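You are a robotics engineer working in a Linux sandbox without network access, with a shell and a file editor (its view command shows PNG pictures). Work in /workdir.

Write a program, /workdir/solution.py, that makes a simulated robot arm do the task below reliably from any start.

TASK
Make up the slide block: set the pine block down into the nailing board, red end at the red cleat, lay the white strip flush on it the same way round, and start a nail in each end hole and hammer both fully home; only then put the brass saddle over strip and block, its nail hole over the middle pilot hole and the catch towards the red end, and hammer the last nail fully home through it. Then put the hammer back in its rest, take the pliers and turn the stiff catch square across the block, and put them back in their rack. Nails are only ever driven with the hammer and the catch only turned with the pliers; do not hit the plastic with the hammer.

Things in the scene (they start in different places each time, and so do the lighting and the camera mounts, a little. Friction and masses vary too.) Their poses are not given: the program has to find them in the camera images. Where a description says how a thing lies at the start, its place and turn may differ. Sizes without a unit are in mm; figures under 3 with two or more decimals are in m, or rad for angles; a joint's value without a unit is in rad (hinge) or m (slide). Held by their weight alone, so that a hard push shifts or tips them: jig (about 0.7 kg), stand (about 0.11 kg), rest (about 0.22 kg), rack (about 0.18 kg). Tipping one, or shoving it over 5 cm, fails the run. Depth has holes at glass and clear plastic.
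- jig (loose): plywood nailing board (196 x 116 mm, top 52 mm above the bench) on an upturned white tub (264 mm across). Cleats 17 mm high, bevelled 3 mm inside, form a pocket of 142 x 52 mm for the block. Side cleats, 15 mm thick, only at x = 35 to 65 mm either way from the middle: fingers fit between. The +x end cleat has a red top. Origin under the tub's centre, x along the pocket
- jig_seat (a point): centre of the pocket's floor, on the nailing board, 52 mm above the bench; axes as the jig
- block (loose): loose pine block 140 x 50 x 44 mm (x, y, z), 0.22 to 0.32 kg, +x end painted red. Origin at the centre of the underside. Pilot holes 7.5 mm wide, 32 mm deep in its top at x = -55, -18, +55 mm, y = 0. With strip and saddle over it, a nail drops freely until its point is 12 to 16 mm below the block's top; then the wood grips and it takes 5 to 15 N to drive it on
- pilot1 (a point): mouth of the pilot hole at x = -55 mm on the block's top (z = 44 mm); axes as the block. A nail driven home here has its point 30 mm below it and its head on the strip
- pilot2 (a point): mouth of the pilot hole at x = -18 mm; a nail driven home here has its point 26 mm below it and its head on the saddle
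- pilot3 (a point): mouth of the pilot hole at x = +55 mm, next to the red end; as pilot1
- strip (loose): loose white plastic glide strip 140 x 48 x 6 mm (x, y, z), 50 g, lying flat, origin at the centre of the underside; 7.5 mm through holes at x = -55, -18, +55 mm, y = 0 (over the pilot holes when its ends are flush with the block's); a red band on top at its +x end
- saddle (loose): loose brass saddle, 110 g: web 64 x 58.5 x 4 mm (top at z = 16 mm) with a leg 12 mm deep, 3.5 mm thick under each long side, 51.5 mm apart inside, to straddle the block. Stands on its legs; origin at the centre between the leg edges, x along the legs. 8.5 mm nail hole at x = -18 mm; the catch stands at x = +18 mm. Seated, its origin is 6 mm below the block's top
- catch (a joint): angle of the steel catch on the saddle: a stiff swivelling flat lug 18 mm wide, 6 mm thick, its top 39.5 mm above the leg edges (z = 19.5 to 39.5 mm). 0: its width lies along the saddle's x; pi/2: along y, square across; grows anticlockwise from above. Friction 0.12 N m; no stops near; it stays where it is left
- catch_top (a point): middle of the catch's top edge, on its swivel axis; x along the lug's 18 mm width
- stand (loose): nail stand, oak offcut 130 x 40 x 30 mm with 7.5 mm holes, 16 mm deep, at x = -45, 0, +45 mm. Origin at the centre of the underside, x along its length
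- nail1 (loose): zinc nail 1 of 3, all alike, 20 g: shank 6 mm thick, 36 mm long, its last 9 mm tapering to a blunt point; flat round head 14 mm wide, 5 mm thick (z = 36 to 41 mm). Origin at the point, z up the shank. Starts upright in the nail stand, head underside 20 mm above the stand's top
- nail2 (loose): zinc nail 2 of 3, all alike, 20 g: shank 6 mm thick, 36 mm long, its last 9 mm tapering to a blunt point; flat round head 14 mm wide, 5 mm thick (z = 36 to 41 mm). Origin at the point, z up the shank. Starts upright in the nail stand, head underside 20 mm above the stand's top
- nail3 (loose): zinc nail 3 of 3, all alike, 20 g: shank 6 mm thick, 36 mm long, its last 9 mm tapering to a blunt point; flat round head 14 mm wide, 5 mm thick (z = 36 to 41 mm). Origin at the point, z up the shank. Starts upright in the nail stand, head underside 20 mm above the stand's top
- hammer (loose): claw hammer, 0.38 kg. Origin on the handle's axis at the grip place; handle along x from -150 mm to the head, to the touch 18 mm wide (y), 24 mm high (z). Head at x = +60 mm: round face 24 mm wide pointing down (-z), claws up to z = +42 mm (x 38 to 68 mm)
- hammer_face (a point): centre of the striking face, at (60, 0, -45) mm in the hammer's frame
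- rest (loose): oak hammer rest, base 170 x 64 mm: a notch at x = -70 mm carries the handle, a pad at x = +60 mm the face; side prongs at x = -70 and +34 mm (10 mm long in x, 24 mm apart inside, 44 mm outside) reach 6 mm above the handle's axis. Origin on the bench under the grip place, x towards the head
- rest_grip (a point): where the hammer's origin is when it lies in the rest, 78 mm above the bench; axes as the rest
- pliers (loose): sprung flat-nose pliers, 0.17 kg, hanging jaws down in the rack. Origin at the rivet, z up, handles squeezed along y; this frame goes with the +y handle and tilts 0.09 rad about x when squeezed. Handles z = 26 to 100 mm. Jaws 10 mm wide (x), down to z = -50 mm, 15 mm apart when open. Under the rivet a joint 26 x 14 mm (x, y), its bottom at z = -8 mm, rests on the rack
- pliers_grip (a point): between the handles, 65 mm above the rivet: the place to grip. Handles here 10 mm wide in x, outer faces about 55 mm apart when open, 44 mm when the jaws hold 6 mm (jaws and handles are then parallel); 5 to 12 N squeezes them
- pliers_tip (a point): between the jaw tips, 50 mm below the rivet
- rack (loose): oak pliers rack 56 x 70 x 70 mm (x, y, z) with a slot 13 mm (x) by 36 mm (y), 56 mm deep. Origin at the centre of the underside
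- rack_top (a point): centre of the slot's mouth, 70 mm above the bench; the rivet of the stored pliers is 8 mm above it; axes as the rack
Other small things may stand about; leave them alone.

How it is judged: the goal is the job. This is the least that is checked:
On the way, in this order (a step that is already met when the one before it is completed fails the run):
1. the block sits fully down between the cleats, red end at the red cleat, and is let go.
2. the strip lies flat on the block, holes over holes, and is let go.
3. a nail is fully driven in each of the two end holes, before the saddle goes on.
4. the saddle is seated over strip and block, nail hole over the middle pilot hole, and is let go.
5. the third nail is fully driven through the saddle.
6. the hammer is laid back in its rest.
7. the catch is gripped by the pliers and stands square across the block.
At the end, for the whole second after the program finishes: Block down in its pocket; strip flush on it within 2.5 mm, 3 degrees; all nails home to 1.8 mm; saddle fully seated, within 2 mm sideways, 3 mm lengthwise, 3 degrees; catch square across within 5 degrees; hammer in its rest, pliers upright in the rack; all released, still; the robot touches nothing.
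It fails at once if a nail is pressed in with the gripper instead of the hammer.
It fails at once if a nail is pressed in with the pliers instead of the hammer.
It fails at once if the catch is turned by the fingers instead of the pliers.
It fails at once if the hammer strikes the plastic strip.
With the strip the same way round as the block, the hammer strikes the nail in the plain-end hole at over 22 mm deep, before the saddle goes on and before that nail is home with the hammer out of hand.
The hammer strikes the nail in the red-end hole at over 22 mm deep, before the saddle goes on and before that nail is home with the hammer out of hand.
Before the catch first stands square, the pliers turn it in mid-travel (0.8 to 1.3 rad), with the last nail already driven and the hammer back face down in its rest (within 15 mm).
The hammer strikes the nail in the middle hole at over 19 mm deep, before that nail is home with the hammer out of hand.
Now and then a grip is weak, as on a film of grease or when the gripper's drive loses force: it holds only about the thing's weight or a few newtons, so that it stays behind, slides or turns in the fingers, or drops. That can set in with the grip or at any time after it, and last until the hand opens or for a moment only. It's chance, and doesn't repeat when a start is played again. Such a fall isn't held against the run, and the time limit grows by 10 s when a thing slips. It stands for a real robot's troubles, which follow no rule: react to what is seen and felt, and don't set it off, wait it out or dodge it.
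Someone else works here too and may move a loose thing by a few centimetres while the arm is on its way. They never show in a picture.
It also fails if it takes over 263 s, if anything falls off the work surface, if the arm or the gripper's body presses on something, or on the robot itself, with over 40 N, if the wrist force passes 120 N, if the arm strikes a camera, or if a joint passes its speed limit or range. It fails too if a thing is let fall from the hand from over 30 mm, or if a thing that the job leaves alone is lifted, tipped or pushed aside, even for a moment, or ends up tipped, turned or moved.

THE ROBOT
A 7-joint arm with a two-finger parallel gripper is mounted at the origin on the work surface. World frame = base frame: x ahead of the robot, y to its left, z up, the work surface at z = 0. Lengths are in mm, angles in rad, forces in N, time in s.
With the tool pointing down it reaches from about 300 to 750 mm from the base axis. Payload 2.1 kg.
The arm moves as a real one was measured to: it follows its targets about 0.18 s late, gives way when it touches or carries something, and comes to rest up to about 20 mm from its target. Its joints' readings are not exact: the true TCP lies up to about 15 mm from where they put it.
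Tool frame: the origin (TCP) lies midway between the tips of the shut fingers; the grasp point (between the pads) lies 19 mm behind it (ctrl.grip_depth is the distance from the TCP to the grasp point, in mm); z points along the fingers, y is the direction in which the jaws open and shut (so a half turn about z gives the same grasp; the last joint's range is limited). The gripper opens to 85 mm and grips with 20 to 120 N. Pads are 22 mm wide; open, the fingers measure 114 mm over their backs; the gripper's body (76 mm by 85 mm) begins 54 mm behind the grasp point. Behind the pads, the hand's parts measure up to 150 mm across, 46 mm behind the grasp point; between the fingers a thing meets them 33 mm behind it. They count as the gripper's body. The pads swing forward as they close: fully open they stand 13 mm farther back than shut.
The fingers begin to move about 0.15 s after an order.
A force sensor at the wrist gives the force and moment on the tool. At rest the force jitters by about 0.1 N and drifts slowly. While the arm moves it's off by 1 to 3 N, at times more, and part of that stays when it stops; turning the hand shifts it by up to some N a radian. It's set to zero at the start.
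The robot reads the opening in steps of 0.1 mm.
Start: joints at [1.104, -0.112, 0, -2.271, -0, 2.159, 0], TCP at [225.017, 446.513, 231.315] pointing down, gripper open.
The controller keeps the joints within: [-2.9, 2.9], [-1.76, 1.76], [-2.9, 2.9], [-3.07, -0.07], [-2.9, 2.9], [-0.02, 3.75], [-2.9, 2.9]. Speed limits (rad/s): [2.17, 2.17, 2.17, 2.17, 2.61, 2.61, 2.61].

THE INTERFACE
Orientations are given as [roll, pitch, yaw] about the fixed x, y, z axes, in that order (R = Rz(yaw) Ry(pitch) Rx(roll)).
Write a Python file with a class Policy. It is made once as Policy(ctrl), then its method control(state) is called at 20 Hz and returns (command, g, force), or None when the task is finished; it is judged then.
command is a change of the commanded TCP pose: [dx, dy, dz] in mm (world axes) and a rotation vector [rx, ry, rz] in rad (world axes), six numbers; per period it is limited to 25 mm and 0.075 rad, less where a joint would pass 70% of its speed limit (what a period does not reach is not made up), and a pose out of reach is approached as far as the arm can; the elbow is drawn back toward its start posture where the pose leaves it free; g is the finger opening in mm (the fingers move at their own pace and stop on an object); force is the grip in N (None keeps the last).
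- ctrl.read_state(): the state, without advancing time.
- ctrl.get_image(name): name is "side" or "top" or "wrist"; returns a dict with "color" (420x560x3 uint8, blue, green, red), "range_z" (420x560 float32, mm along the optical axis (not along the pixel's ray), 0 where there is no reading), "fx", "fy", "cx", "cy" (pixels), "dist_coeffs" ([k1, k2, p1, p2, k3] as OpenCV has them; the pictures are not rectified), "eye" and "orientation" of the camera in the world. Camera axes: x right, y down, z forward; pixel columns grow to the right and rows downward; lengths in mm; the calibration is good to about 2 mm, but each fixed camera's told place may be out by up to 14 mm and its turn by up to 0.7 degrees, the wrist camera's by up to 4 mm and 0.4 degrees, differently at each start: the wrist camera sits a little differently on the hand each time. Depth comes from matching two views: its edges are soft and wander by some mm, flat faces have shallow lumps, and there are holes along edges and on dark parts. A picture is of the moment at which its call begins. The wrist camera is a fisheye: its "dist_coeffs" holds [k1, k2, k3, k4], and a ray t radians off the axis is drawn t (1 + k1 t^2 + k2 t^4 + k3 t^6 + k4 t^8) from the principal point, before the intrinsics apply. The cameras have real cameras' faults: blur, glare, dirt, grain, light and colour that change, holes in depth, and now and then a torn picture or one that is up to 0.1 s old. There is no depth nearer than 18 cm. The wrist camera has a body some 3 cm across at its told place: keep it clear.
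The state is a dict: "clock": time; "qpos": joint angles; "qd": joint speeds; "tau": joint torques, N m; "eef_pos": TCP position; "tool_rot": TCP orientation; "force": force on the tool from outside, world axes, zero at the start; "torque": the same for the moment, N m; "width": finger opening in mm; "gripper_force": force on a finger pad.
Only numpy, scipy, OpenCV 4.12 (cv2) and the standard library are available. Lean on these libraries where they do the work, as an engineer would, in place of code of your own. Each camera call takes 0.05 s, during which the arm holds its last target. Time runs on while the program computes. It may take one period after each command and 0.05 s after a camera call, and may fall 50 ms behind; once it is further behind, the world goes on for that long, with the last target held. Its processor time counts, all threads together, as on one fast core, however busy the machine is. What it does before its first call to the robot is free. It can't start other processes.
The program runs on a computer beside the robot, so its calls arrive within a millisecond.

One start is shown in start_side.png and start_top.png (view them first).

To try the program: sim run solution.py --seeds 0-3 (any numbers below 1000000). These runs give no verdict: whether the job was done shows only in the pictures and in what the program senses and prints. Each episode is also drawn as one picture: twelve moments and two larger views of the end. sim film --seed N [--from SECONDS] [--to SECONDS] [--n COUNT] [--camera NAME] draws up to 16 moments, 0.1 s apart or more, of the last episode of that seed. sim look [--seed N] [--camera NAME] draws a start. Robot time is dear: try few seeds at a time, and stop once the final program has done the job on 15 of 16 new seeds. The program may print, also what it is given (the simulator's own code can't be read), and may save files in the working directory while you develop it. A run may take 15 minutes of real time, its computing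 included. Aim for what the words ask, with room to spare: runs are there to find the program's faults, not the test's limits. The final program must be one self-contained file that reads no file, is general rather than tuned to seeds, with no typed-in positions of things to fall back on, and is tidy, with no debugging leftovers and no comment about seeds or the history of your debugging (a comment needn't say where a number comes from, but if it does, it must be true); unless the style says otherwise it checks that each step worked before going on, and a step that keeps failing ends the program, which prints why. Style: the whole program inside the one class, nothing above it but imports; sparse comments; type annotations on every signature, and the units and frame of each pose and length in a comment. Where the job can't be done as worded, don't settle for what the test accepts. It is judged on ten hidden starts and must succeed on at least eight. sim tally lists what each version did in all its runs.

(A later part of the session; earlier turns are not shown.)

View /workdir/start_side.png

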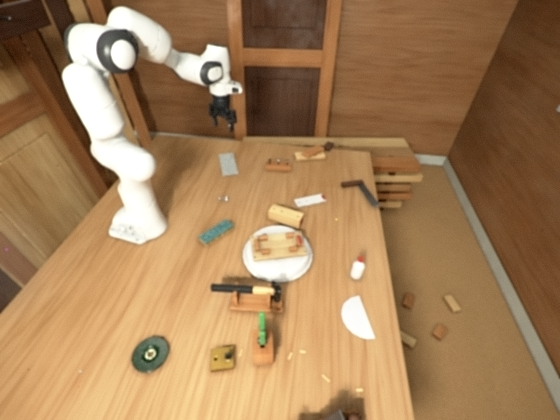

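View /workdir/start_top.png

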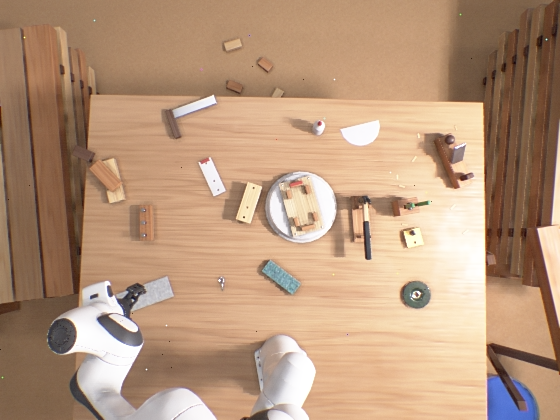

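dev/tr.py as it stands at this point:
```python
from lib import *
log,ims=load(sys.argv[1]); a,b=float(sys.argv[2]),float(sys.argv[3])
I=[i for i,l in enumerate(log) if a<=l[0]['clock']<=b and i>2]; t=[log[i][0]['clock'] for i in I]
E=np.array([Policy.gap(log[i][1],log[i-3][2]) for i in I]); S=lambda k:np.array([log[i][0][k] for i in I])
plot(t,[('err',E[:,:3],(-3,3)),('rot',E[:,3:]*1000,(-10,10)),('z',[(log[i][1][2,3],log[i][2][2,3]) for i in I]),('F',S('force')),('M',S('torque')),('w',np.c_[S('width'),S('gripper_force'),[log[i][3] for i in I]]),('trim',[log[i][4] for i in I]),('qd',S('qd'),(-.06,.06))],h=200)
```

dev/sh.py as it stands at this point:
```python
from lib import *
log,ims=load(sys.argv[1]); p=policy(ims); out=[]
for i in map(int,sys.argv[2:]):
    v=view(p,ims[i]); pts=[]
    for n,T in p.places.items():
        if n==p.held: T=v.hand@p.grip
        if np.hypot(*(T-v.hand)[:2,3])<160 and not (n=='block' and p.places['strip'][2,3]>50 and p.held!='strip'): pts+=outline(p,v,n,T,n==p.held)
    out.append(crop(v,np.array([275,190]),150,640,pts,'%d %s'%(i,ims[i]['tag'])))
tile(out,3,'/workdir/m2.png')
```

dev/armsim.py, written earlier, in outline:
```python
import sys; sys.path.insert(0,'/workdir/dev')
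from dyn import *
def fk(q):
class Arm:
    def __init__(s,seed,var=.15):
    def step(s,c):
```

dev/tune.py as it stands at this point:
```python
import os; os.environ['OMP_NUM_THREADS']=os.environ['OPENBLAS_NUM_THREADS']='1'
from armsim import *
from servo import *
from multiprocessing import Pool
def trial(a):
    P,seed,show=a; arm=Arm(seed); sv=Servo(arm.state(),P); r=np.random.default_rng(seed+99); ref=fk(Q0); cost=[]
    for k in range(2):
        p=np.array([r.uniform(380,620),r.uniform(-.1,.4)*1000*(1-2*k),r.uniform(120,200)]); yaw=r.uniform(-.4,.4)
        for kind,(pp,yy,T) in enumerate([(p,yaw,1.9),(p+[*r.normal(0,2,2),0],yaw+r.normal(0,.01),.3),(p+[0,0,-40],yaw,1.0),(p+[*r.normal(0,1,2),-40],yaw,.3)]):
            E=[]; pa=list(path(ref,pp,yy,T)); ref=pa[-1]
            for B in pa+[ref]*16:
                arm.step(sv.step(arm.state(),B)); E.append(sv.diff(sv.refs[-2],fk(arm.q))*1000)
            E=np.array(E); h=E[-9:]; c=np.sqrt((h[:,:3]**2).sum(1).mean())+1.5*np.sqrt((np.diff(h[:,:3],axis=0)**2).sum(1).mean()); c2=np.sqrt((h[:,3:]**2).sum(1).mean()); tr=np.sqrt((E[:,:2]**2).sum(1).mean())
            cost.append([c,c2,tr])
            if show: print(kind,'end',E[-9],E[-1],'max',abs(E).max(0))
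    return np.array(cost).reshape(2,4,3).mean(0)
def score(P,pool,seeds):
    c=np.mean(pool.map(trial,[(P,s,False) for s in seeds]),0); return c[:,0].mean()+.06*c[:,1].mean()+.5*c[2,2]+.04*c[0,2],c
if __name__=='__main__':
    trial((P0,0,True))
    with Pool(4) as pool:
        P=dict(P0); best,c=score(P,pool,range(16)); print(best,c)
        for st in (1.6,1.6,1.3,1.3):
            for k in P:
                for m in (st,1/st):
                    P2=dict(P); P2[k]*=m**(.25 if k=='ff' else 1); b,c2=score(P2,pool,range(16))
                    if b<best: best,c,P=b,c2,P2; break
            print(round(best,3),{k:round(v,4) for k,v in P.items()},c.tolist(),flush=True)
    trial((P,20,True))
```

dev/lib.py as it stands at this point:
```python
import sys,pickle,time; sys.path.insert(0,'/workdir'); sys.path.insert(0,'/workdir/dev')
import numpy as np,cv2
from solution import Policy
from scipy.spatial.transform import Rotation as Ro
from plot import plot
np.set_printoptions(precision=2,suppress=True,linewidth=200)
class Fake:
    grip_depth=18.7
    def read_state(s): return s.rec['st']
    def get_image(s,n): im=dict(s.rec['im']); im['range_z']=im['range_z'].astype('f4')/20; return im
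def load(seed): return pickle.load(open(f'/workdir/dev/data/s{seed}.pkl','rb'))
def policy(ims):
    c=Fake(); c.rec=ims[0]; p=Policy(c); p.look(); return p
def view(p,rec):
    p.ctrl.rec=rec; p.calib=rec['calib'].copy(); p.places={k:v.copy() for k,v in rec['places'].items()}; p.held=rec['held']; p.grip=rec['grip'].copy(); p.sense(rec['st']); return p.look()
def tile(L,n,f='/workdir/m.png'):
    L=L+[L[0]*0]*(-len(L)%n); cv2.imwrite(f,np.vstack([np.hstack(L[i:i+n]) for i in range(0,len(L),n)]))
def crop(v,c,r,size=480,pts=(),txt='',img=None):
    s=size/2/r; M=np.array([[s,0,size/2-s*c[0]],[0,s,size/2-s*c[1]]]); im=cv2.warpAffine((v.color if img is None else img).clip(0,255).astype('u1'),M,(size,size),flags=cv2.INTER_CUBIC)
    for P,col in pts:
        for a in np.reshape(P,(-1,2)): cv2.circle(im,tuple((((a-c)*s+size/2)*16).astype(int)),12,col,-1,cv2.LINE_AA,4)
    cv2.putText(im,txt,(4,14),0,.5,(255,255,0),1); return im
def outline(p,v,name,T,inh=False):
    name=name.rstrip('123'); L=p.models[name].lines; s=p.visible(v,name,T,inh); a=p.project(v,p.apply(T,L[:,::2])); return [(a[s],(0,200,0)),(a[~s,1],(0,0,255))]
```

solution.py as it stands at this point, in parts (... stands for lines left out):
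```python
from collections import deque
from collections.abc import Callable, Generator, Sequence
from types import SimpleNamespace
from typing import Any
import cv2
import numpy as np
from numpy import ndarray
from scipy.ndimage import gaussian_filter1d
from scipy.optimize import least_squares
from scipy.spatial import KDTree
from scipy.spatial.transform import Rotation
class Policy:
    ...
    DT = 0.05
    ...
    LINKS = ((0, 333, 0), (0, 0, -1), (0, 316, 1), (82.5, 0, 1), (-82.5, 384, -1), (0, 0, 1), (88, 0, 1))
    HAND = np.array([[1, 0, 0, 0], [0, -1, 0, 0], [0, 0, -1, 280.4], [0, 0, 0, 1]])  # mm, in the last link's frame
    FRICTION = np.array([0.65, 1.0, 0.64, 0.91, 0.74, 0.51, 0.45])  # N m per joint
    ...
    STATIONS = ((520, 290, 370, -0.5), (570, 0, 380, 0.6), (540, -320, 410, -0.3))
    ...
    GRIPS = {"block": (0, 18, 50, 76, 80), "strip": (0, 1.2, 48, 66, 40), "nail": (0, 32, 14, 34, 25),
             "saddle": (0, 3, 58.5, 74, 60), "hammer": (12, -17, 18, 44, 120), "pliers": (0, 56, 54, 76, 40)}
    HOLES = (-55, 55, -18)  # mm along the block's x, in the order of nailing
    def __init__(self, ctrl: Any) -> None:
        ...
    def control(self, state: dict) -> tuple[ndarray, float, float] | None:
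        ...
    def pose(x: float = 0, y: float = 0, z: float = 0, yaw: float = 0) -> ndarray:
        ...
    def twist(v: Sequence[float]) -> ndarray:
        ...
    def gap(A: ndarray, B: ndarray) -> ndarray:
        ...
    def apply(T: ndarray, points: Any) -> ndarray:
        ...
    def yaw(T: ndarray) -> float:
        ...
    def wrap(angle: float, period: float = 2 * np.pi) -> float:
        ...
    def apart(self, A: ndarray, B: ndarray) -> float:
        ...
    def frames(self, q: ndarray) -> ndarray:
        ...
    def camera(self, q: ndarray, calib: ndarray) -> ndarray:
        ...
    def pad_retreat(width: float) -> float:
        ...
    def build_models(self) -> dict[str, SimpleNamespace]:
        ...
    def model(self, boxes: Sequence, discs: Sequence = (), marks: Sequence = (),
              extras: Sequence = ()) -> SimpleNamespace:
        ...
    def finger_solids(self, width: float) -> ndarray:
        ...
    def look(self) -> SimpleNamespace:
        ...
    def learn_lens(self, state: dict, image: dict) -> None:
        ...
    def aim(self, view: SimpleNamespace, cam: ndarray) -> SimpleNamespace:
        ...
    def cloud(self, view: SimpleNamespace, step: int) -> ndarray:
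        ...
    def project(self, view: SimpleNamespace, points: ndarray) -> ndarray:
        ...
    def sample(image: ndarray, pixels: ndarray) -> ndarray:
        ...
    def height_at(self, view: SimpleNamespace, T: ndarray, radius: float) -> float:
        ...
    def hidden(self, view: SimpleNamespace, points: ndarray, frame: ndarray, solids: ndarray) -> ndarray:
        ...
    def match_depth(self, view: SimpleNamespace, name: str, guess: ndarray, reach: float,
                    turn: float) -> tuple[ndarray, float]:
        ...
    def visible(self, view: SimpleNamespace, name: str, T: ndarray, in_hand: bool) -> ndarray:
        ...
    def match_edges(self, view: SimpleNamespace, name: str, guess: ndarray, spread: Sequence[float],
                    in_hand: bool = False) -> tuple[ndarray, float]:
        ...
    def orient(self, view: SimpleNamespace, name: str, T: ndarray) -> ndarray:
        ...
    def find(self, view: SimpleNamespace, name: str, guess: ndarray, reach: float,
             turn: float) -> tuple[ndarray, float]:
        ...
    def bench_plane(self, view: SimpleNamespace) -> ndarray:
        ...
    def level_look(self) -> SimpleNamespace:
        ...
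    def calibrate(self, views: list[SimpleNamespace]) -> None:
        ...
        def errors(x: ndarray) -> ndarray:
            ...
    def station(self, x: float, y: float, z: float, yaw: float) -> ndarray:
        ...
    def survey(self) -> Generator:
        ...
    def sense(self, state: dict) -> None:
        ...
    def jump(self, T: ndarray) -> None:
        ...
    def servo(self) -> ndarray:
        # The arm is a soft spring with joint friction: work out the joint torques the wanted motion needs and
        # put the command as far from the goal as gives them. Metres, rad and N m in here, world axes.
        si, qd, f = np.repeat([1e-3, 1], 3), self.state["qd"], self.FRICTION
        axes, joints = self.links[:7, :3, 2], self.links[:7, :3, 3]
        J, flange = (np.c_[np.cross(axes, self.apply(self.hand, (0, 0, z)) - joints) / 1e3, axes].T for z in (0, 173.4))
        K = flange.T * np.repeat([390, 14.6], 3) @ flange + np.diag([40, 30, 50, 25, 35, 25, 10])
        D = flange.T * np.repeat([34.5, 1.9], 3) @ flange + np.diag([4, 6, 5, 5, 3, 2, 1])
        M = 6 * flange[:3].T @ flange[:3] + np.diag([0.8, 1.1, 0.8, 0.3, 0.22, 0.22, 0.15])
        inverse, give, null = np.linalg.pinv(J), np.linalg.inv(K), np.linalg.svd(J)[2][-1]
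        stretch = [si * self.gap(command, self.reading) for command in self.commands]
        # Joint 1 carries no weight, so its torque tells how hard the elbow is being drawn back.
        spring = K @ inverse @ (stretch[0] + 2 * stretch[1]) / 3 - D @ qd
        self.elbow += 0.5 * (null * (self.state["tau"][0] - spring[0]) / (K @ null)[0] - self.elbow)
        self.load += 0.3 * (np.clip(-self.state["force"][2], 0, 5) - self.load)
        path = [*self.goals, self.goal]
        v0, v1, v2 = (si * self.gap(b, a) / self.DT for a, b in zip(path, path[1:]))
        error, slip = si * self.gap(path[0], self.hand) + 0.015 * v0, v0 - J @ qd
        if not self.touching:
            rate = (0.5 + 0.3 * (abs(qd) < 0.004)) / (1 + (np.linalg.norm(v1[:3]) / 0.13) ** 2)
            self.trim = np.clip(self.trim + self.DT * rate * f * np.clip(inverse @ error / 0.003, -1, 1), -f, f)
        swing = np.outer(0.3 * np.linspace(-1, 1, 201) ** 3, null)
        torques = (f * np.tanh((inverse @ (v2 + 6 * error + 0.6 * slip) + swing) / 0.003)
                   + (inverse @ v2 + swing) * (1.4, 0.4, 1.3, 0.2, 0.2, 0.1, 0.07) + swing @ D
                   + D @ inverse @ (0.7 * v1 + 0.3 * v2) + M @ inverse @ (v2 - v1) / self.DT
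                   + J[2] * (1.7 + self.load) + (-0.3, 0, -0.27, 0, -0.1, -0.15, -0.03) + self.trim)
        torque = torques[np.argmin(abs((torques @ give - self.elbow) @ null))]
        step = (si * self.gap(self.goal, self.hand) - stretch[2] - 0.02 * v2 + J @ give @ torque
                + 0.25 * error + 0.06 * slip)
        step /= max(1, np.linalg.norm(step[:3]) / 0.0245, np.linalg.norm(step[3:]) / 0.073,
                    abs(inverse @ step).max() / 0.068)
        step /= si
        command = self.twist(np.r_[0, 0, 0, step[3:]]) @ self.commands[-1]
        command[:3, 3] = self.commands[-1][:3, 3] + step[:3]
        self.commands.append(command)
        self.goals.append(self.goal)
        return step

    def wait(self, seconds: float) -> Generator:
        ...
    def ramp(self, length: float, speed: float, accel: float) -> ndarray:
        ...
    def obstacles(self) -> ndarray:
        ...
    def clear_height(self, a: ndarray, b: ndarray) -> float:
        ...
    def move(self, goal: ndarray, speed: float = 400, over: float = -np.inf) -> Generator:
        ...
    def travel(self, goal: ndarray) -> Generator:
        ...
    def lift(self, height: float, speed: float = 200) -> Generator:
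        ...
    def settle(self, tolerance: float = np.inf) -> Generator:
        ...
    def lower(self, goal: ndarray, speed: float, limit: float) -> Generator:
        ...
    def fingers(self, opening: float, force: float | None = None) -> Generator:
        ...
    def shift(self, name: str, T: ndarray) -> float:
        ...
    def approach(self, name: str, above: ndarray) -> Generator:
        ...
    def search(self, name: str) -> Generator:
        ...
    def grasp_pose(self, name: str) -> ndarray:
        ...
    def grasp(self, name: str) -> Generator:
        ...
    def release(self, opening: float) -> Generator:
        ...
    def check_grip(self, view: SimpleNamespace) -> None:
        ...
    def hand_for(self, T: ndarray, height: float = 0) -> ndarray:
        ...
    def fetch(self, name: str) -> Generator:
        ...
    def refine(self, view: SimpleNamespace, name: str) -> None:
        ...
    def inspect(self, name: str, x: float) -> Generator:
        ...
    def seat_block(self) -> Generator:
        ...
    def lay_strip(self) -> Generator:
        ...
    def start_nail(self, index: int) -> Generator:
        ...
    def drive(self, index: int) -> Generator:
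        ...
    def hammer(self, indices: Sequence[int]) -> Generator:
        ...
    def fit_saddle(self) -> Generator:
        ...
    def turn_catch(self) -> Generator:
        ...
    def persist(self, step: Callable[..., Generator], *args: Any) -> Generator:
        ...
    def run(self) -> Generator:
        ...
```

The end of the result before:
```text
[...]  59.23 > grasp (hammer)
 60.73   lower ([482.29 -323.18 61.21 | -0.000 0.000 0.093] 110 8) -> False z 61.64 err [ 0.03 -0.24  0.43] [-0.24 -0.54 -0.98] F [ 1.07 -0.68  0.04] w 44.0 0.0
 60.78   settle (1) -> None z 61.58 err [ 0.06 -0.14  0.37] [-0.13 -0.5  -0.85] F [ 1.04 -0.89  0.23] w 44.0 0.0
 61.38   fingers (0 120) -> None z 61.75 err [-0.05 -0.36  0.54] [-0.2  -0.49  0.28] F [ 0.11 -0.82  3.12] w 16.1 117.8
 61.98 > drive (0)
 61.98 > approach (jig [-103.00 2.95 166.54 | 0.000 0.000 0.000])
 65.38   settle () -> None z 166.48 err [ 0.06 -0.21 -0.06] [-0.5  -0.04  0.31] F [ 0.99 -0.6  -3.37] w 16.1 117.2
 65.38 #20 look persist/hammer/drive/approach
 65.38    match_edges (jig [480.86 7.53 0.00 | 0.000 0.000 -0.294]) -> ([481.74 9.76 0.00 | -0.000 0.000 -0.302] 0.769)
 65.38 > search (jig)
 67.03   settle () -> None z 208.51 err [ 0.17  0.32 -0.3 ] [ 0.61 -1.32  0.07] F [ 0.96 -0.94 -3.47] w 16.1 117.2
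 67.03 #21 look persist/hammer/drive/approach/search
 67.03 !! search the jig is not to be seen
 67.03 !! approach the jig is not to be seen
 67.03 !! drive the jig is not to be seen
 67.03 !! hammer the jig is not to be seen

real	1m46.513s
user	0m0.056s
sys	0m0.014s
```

```bash
cd /workdir; python3 dev/tr.py 0 26 56; cat > dev/sh.py <<'E'
from lib import *
log,ims=load(sys.argv[1]); p=policy(ims); out=[]
for a in sys.argv[2:]:
    a=a.split(':'); i=int(a[0].rstrip('dr')); v=view(p,ims[i]); pts=[]
    for n,T in p.places.items():
        if n==p.held: T=v.hand@p.grip
        if np.hypot(*(T-v.hand)[:2,3])<160 and not (n=='block' and p.places['strip'][2,3]>50 and p.held!='strip'): pts+=outline(p,v,n,T,n==p.held)
    c,r=(np.array([275,190]),150) if len(a)==1 else (np.array([float(a[1]),float(a[2])]),float(a[3]))
    img=None
    if 'd' in a[0]:
        lo,hi=(float(a[4]),float(a[5])) if len(a)>4 else (-5,135)
        img=cv2.applyColorMap(np.clip((np.nan_to_num(v.height)-lo)/(hi-lo)*255,0,255).astype('u1'),cv2.COLORMAP_TURBO); img[np.isnan(v.height)]=0
    out.append(crop(v,c,r,640,pts if a[0][-1].isdigit() else (),'%d %s'%(i,ims[i]['tag']),img))
tile(out,3,'/workdir/m2.png')
E
python3 dev/sh.py 0 12r:295:230:70 13r:295:230:70 16r:295:230:70 17r:295:230:70 14r:295:215:50 14d:295:215:50:95:130 20 20d 21d
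```

View /workdir/m.png

View /workdir/m2.png

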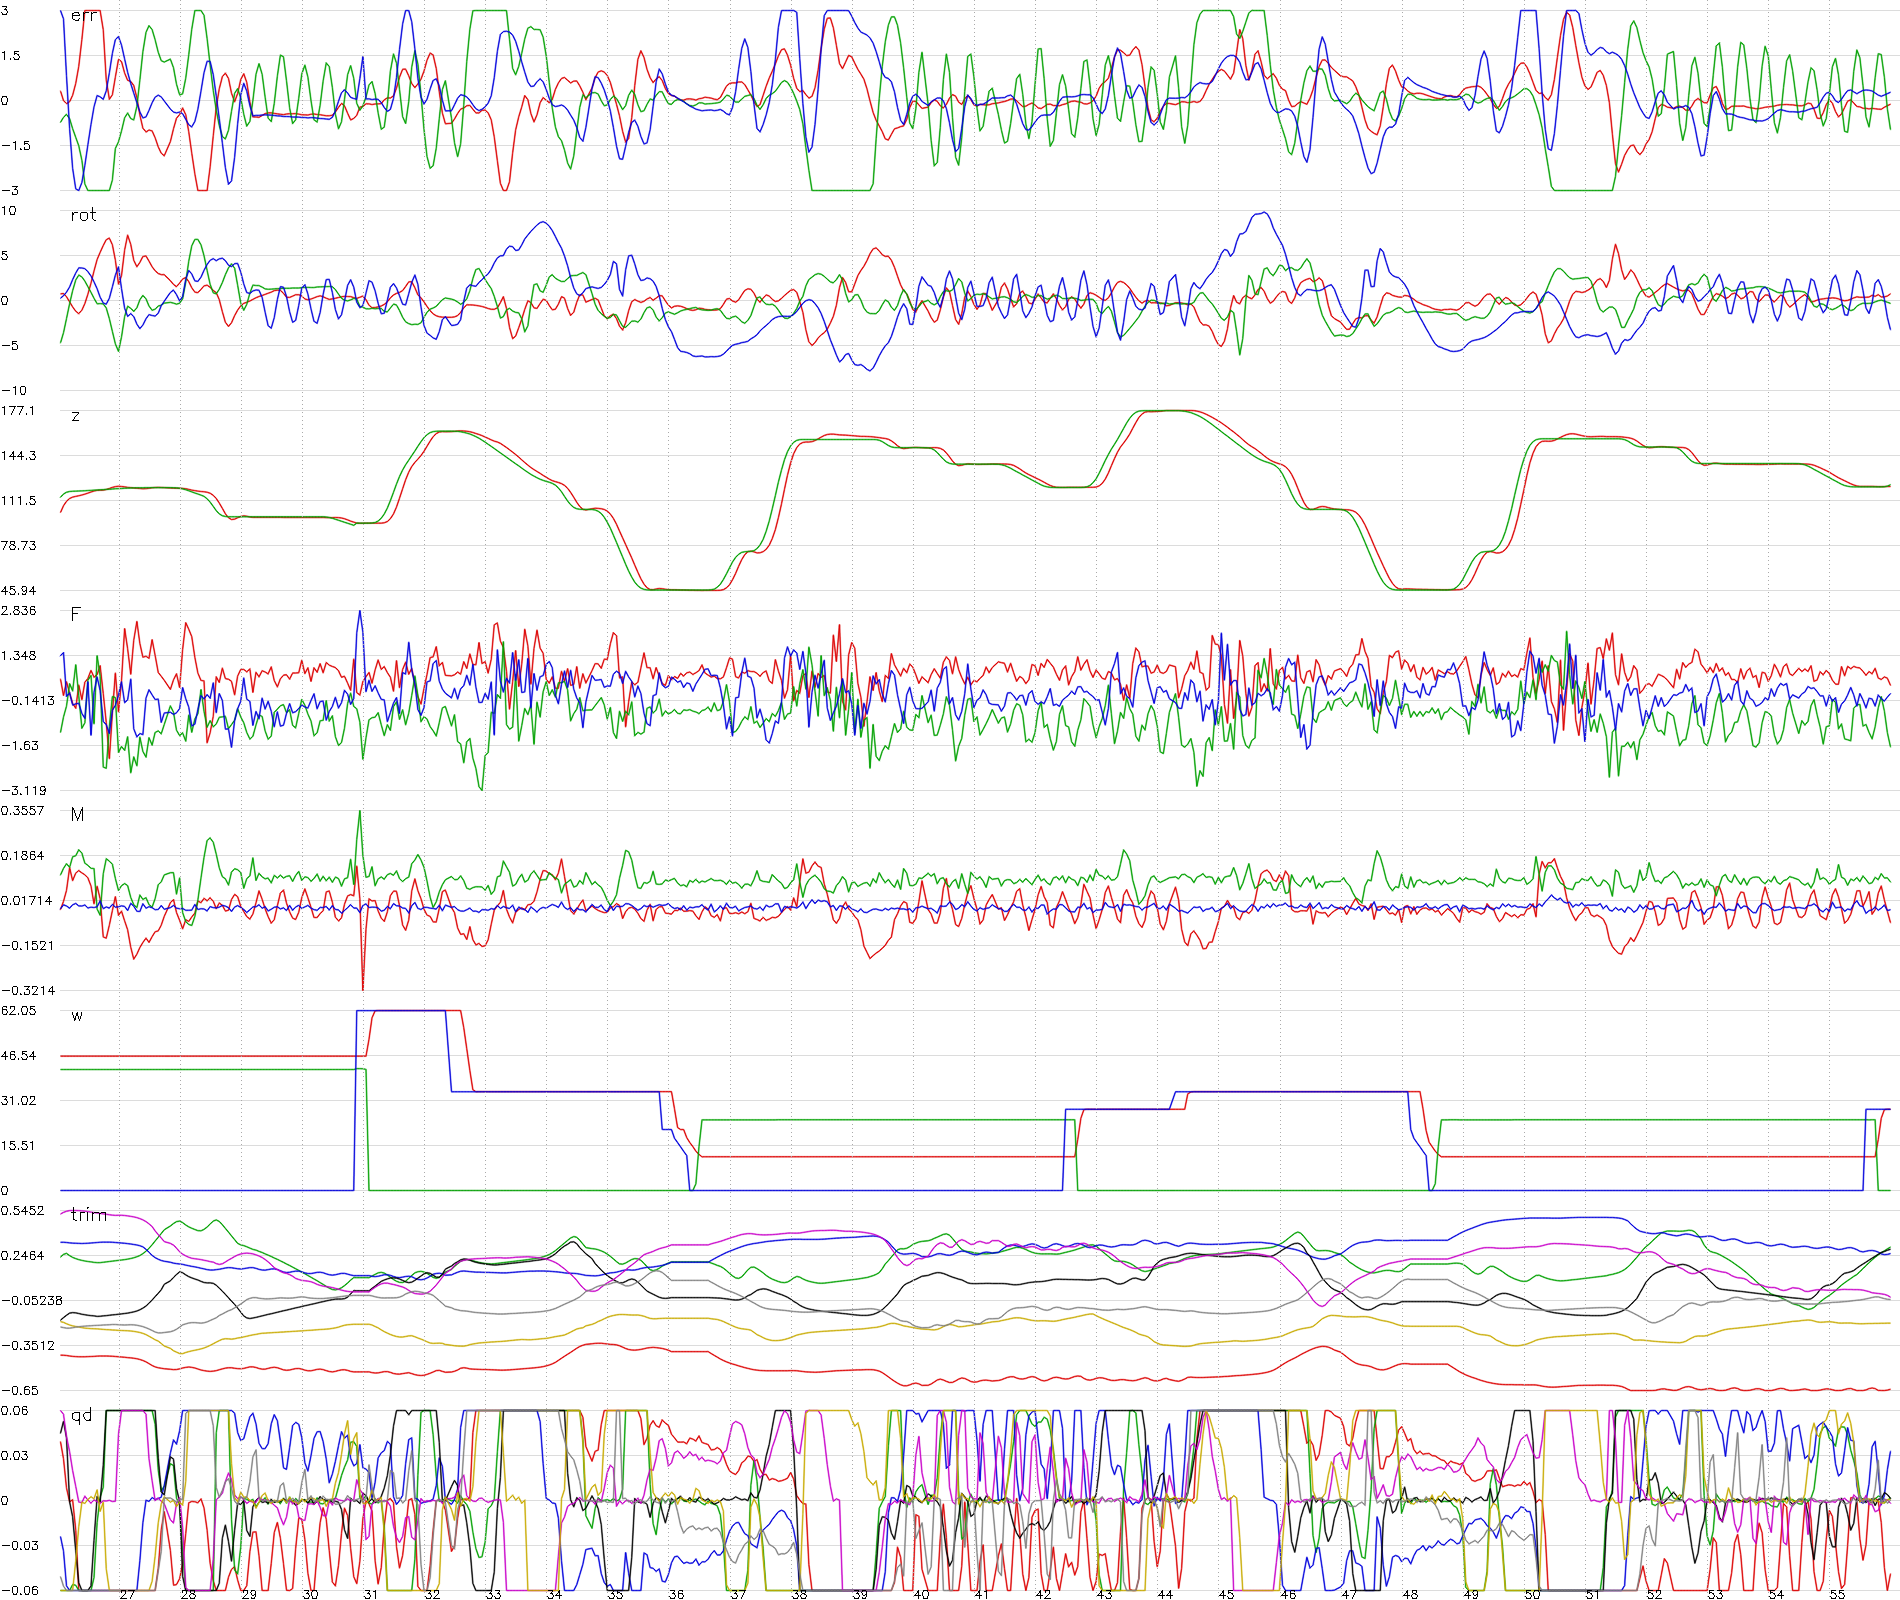

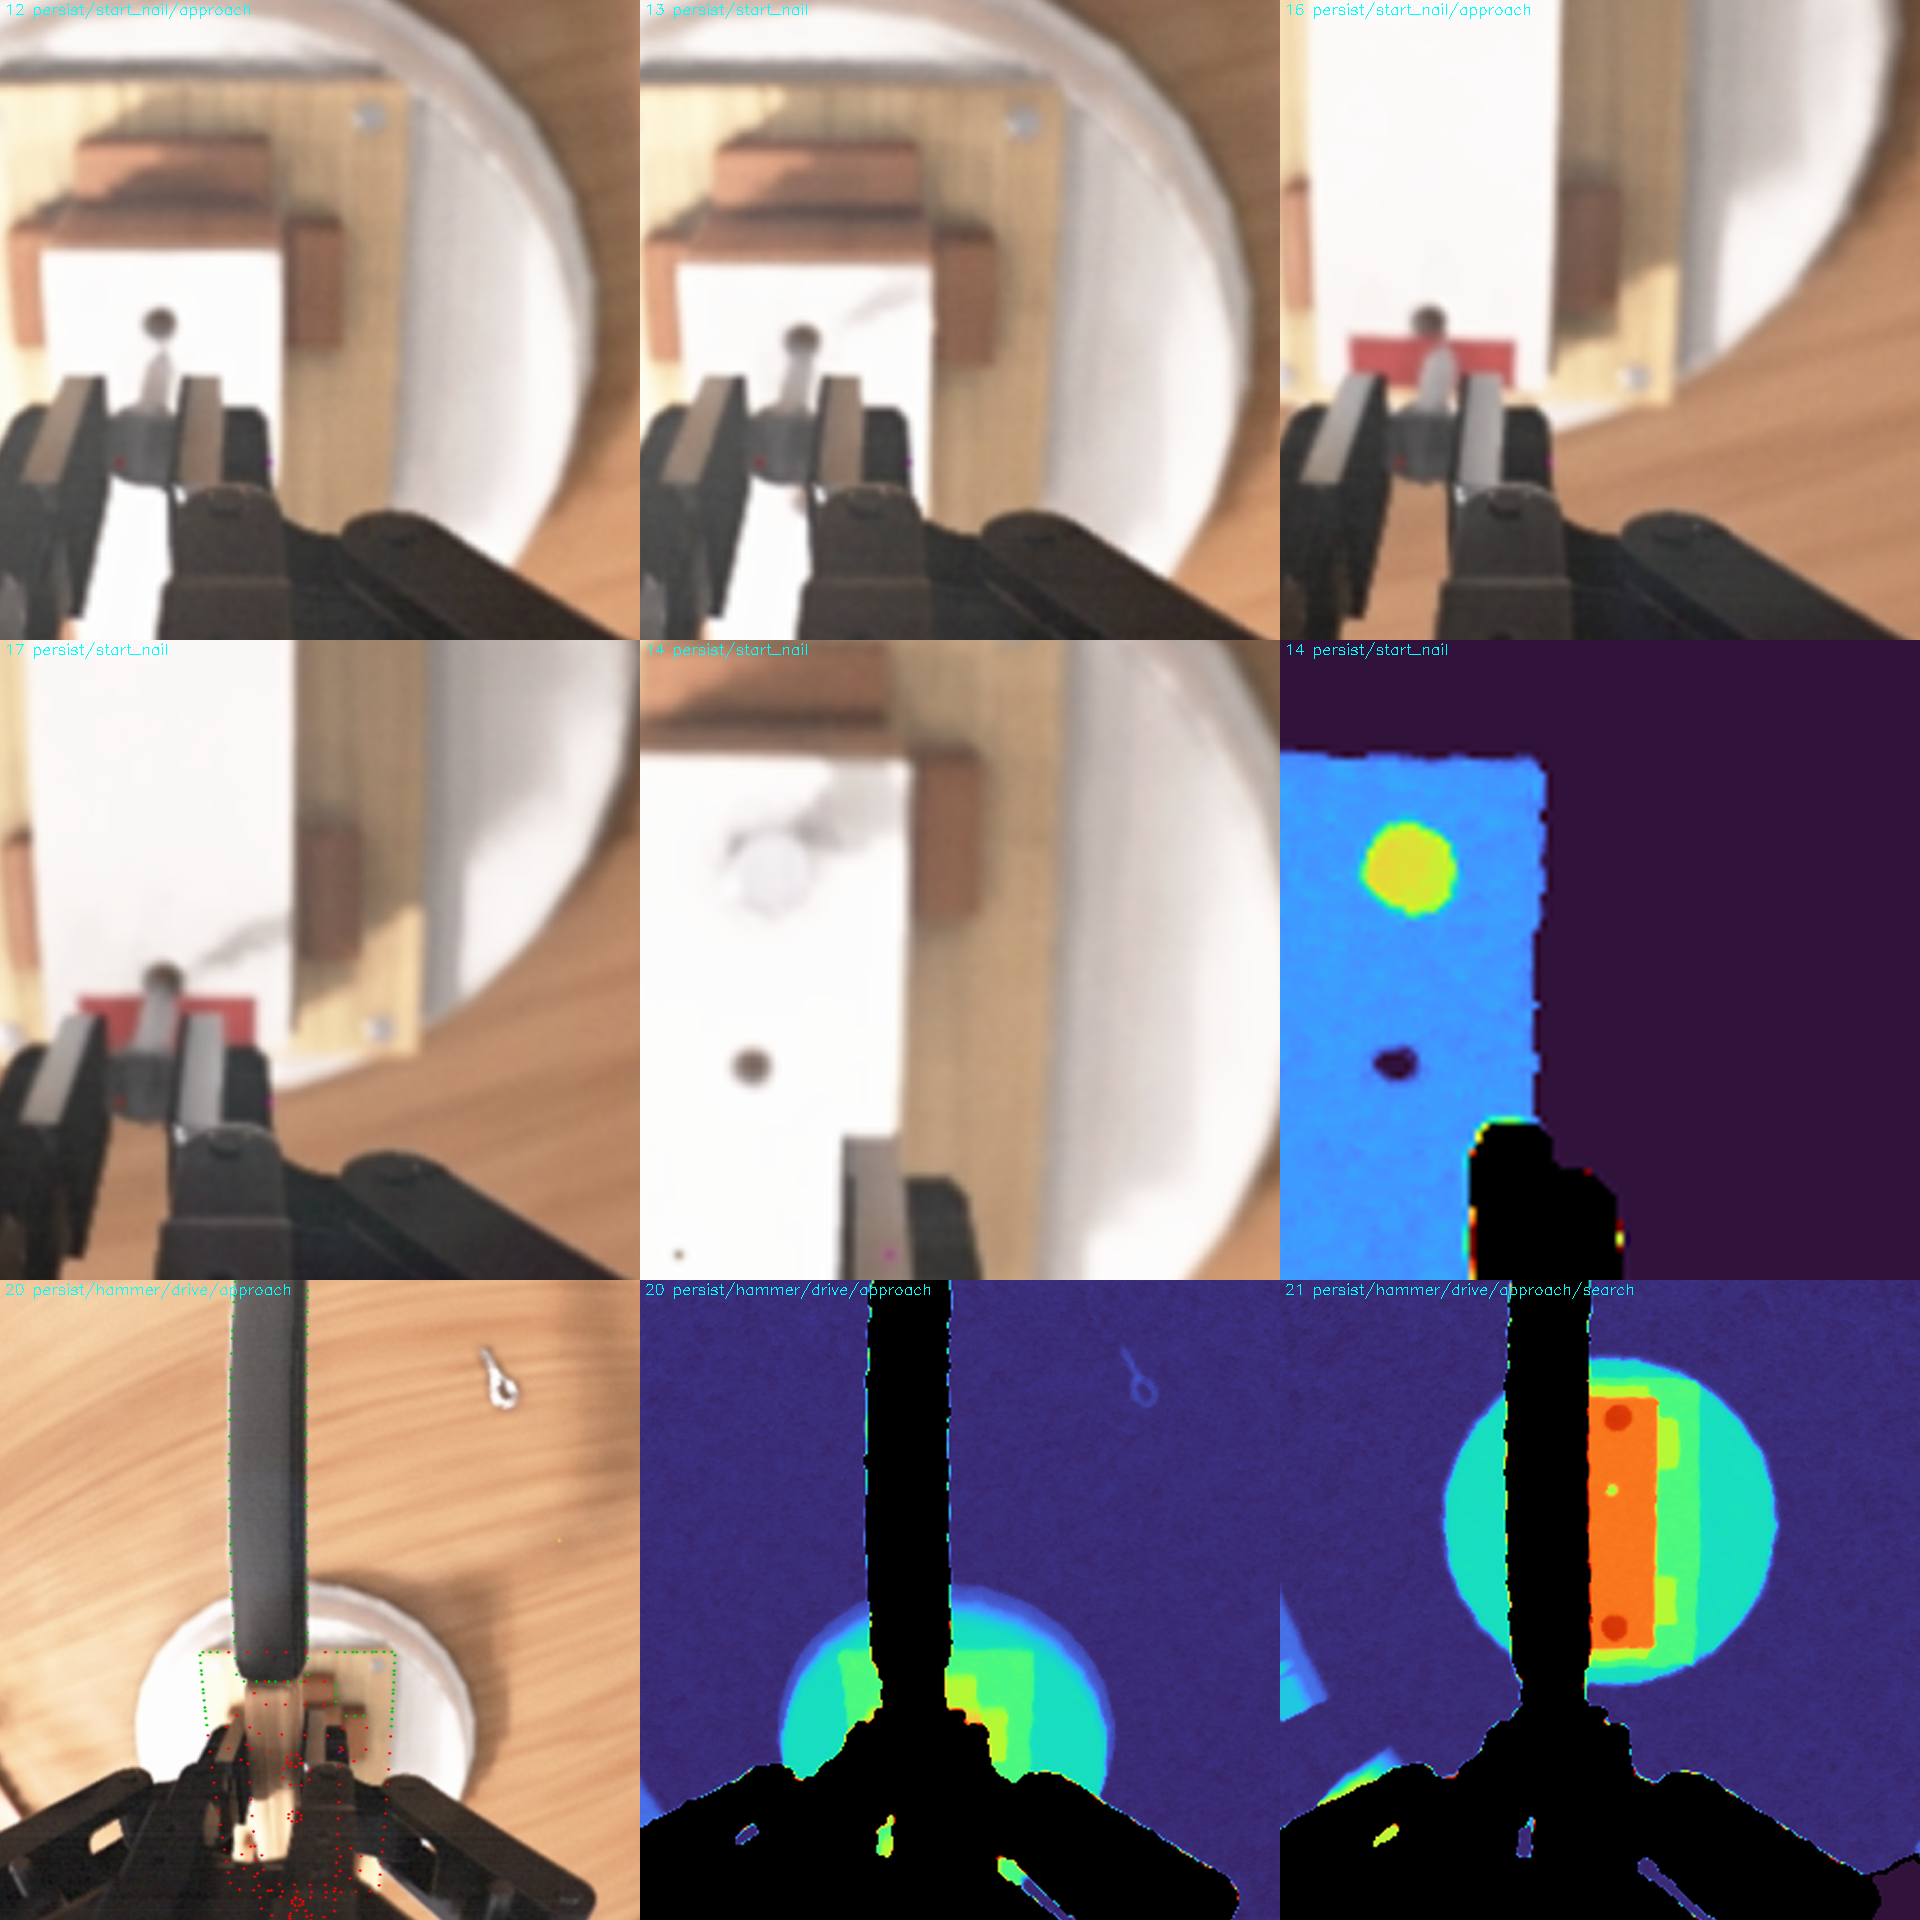

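```bash
cd /workdir; cat > dev/rp.py <<'E'
from lib import *
import re
src=open('/workdir/solution.py').read().replace("        step /= max(1,","        self.dbg=dict(locals())\n        step /= max(1,")
ns={}; exec(src,ns)
log,ims=load(sys.argv[1]); a,b=float(sys.argv[2]),float(sys.argv[3]); c=Fake(); c.rec=ims[0]; p=ns['Policy'](c); p.calib=ims[-1]['calib']; R=[];t=[]
for i,l in enumerate(log):
    if not a-1<=l[0]['clock']<=b: continue
    p.sense(l[0]); p.goal=l[2]; p.goals.extend(log[k][2] for k in(i-3,i-2,i-1)); p.commands.extend(log[k][5] for k in(i-3,i-2,i-1)); p.trim=log[i-1][4]; p.servo(); d=p.dbg
    n=d['null']*np.sign(d['null'][0]); k=np.argmin(abs((d['torques']@d['give']-p.elbow)@n))
    if l[0]['clock']>=a: t.append(l[0]['clock']); R.append(dict(err=d['error'][:3]*1000,swing=[d['swing'][k]@n,d['qd']@n],elbow=p.elbow@n,tq=d['torque'][[0,2,4,6]],qd=d['qd'][[0,2,4,6]],tau=l[0]['tau'][[0,2]],cmd=d['stretch'][2][:3]*1000,q=l[0]['qpos'][[1,2]]))
plot(t,[(k,[r[k] for r in R]) for k in R[0]],h=190)
E
python3 dev/rp.py 0 51 56
```

View /workdir/m.png

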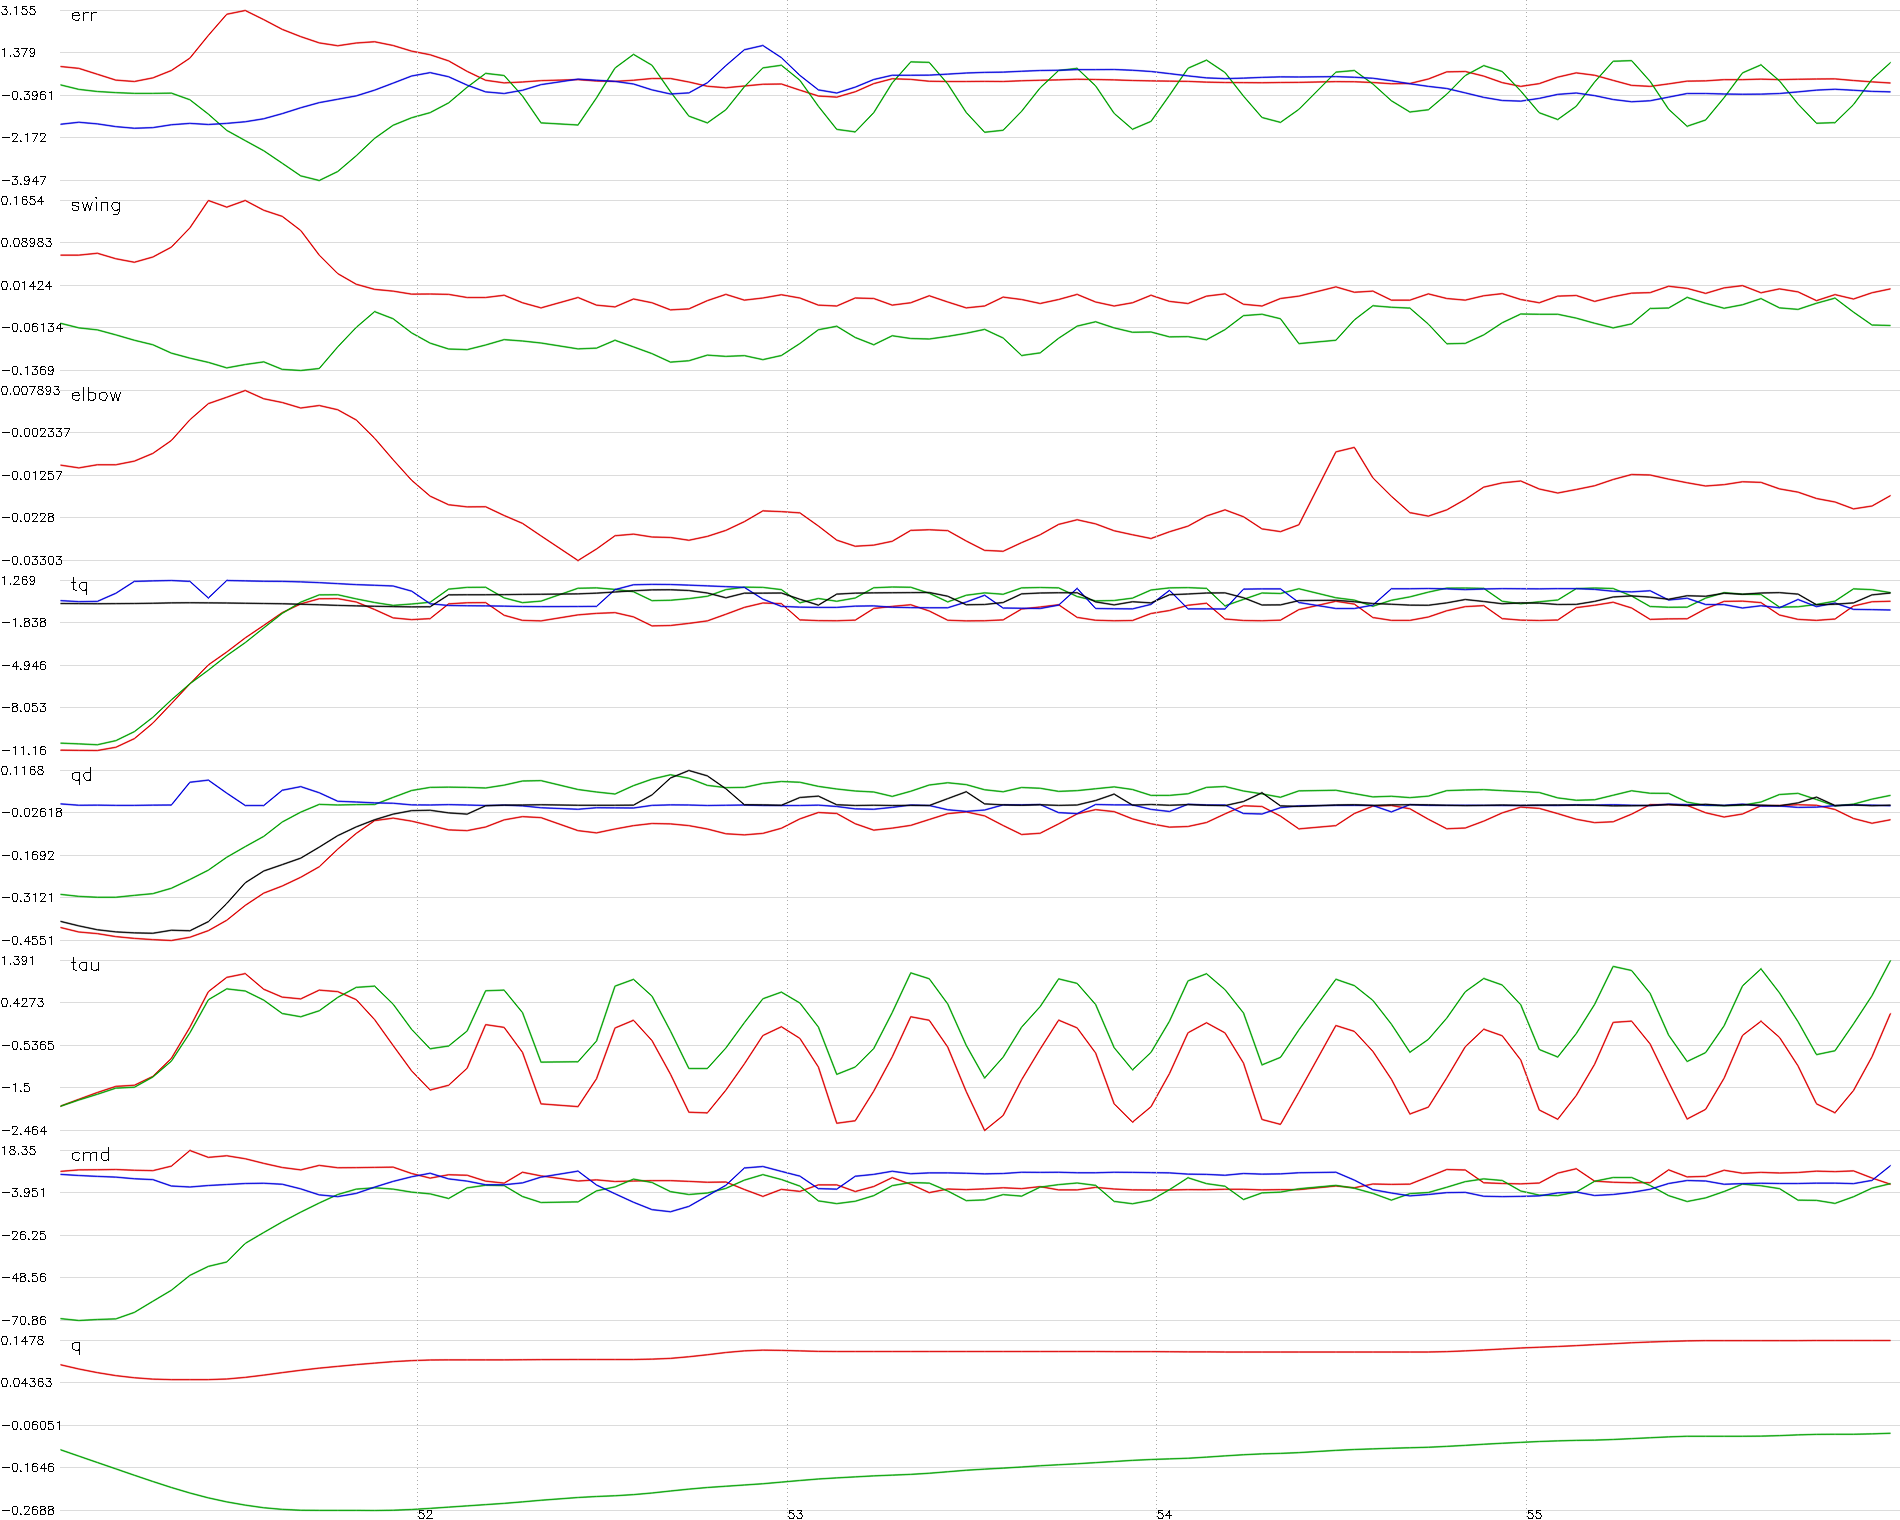

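```bash
cd /workdir; cat > dev/tune3.py <<'E'
import os; os.environ['OMP_NUM_THREADS']=os.environ['OPENBLAS_NUM_THREADS']='1'
import sys,re; sys.path.insert(0,'/workdir/dev')
from armsim import *
from multiprocessing import Pool
SRC=open('/workdir/solution.py').read()
SEL="torque = torques[np.argmin(abs((torques @ give - self.elbow) @ null))]"
OBS="self.elbow += 0.5 * (null * (self.state[\"tau\"][0] - spring[0]) / (K @ null)[0] - self.elbow)"
SW="swing = np.outer(0.3 * np.linspace(-1, 1, 201) ** 3, null)"
def C(a,g=1): return [(OBS,f"self.elbow += {a} * (null * (qd @ null) - self.elbow)"),(SW,f"swing = {g}*self.elbow[None]"),(SEL,"torque = torques[0]")]
def F(a,g): return [(OBS,f"self.elbow += {a} * (null * (qd @ null) - self.elbow)"),(SW,f"swing = {g}*self.elbow[None]"),(SEL,"torque = torques[0]")]
B=[(SEL,"torque = torques[np.argmin(abs(((torques-self.trim) @ give - self.elbow) @ null))]")]
def D(a): return [(OBS,f"self.elbow += {a} * (null * (qd @ null) - self.elbow)"),(SEL,"torque = torques[np.argmin(abs(swing@null-self.elbow@null))]")]
def G(k): return [(OBS,"pass"),(SEL,f"k=np.argmin(abs((torques @ give - self.elbow) @ null)); torque=torques[k]; self.elbow=null*(self.elbow@null+{k}*(qd-swing[k])@null)")]
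W13=lambda a:[("(f * np.tanh(",f"(f * np.array([{a},1,{a},1,1,1,1]) * np.tanh(")]
V={'A':[],'B':B,'C.15':C(.15),'C.4':C(.4),'C.15x2':C(.15,2),'C.4x2':C(.4,2),'C.15x4':C(.15,4),'G.03':G(.03),'G.1':G(.1),'Bw':B+W13(.6),'Cw':C(.2,2)+W13(.6),'Cw3':C(.2,2)+W13(.3)}
if len(sys.argv)>1: exec(open(sys.argv[1]).read())
class Ct:
    def __init__(s,a): s.a=a
    def read_state(s): return dict(s.a.state(),width=50)
def trial(a):
    name,seed=a; src=SRC
    for x,y in V[name]: assert x in src,x; src=src.replace(x,y)
    ns={}; exec(src,ns)
    arm=Arm(seed,.1); arm.b[[0,2]]+=np.array([-.2,.2]); c=Ct(arm); p=ns['Policy'](c); r=np.random.default_rng(seed+99); cost=[]
    for k in range(4):
        T=p.pose(r.uniform(440,660),r.uniform(-60,60) if k%2==0 else r.choice([-1,1])*r.uniform(250,450),r.uniform(120,200),r.uniform(-.4,.4)); T2=T@p.pose(*r.normal(0,3,2),-15,r.normal(0,.02)); T3=T2@p.pose(*r.normal(0,1,2),0)
        for kind,g in enumerate([lambda:p.move(T,over=220),lambda:p.move(T2),lambda:p.lower(p.pose(z=-20)@T2,25,99),lambda:p.move(p.pose(z=-20)@T3)]):
            E=[]
            def seq():
                yield from g(); yield from p.wait([.3,.7,.1,1][kind])
            p.job=seq()
            while (o:=p.control(c.read_state())) is not None:
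                arm.step(o[0]); X=p.frames(arm.q)[-1]; E.append((p.gap(p.goals[0],X)+p.gap(p.goals[1],X))/2*[1,1,1,1000,1000,1000])
            E=np.array(E); h=E[[-5,-11,5,-14][kind]:]; n=lambda a:np.sqrt((a**2).sum(1).mean())
            cost.append([n(h[:,:2]),n(np.diff(h[:,:2],axis=0)),n(h[:,3:])])
    return np.array(cost).reshape(2,2,4,3).mean(0)
if __name__=='__main__':
    with Pool(4) as pool:
        for name in V:
            c=np.array(pool.map(trial,[(name,s) for s in range(12)])); m=c.mean(0); print('%8s'%name,'jig',m[0,:,0].round(2),m[0,:,1].round(2),'side',m[1,:,0].round(2),m[1,:,1].round(2),'rot',m[...,2].mean().round(2),'worst',c[:,0,1:,0].mean(1).max().round(2),flush=True)
E
time python3 dev/tune3.py
```

```text
       A jig [0.6  0.41 0.28 0.26] [0.21 0.12 0.09 0.07] side [0.82 0.4  0.29 0.22] [0.21 0.13 0.11 0.08] rot 1.32 worst 0.45
       B jig [0.61 0.4  0.27 0.26] [0.2  0.11 0.08 0.07] side [0.86 0.38 0.26 0.21] [0.23 0.11 0.09 0.07] rot 1.3 worst 0.43
    C.15 jig [0.58 0.38 0.28 0.28] [0.17 0.08 0.11 0.08] side [0.83 0.39 0.28 0.25] [0.16 0.09 0.11 0.08] rot 1.34 worst 0.5
     C.4 jig [0.59 0.38 0.3  0.29] [0.18 0.1  0.13 0.09] side [0.86 0.39 0.3  0.27] [0.2  0.12 0.14 0.11] rot 1.39 worst 0.5
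  C.15x2 jig [0.52 0.37 0.3  0.24] [0.15 0.09 0.06 0.04] side [0.82 0.37 0.25 0.2 ] [0.15 0.07 0.06 0.03] rot 1.32 worst 0.44
   C.4x2 jig [0.56 0.38 0.3  0.25] [0.16 0.09 0.07 0.04] side [0.85 0.37 0.25 0.2 ] [0.19 0.08 0.06 0.03] rot 1.33 worst 0.45
  C.15x4 jig [0.52 0.38 0.36 0.25] [0.15 0.09 0.08 0.04] side [0.81 0.49 0.28 0.2 ] [0.18 0.08 0.06 0.03] rot 1.64 worst 0.43
    G.03 jig [0.59 0.4  0.25 0.26] [0.2  0.09 0.07 0.05] side [0.87 0.47 0.29 0.23] [0.27 0.23 0.12 0.07] rot 1.29 worst 0.45
     G.1 jig [0.57 0.37 0.25 0.25] [0.17 0.08 0.09 0.06] side [0.84 0.37 0.25 0.23] [0.22 0.1  0.09 0.08] rot 1.25 worst 0.46
      Bw jig [0.56 0.38 0.28 0.26] [0.16 0.08 0.06 0.05] side [0.84 0.4  0.27 0.21] [0.17 0.07 0.06 0.04] rot 1.37 worst 0.41
      Cw jig [0.54 0.39 0.29 0.26] [0.16 0.09 0.06 0.04] side [0.82 0.4  0.25 0.21] [0.18 0.07 0.06 0.03] rot 1.35 worst 0.46
     Cw3 jig [0.54 0.41 0.29 0.27] [0.16 0.09 0.06 0.04] side [0.83 0.43 0.26 0.22] [0.19 0.07 0.05 0.03] rot 1.4 worst 0.47

real	1m7.333s
user	4m8.609s
sys	0m0.160s
```

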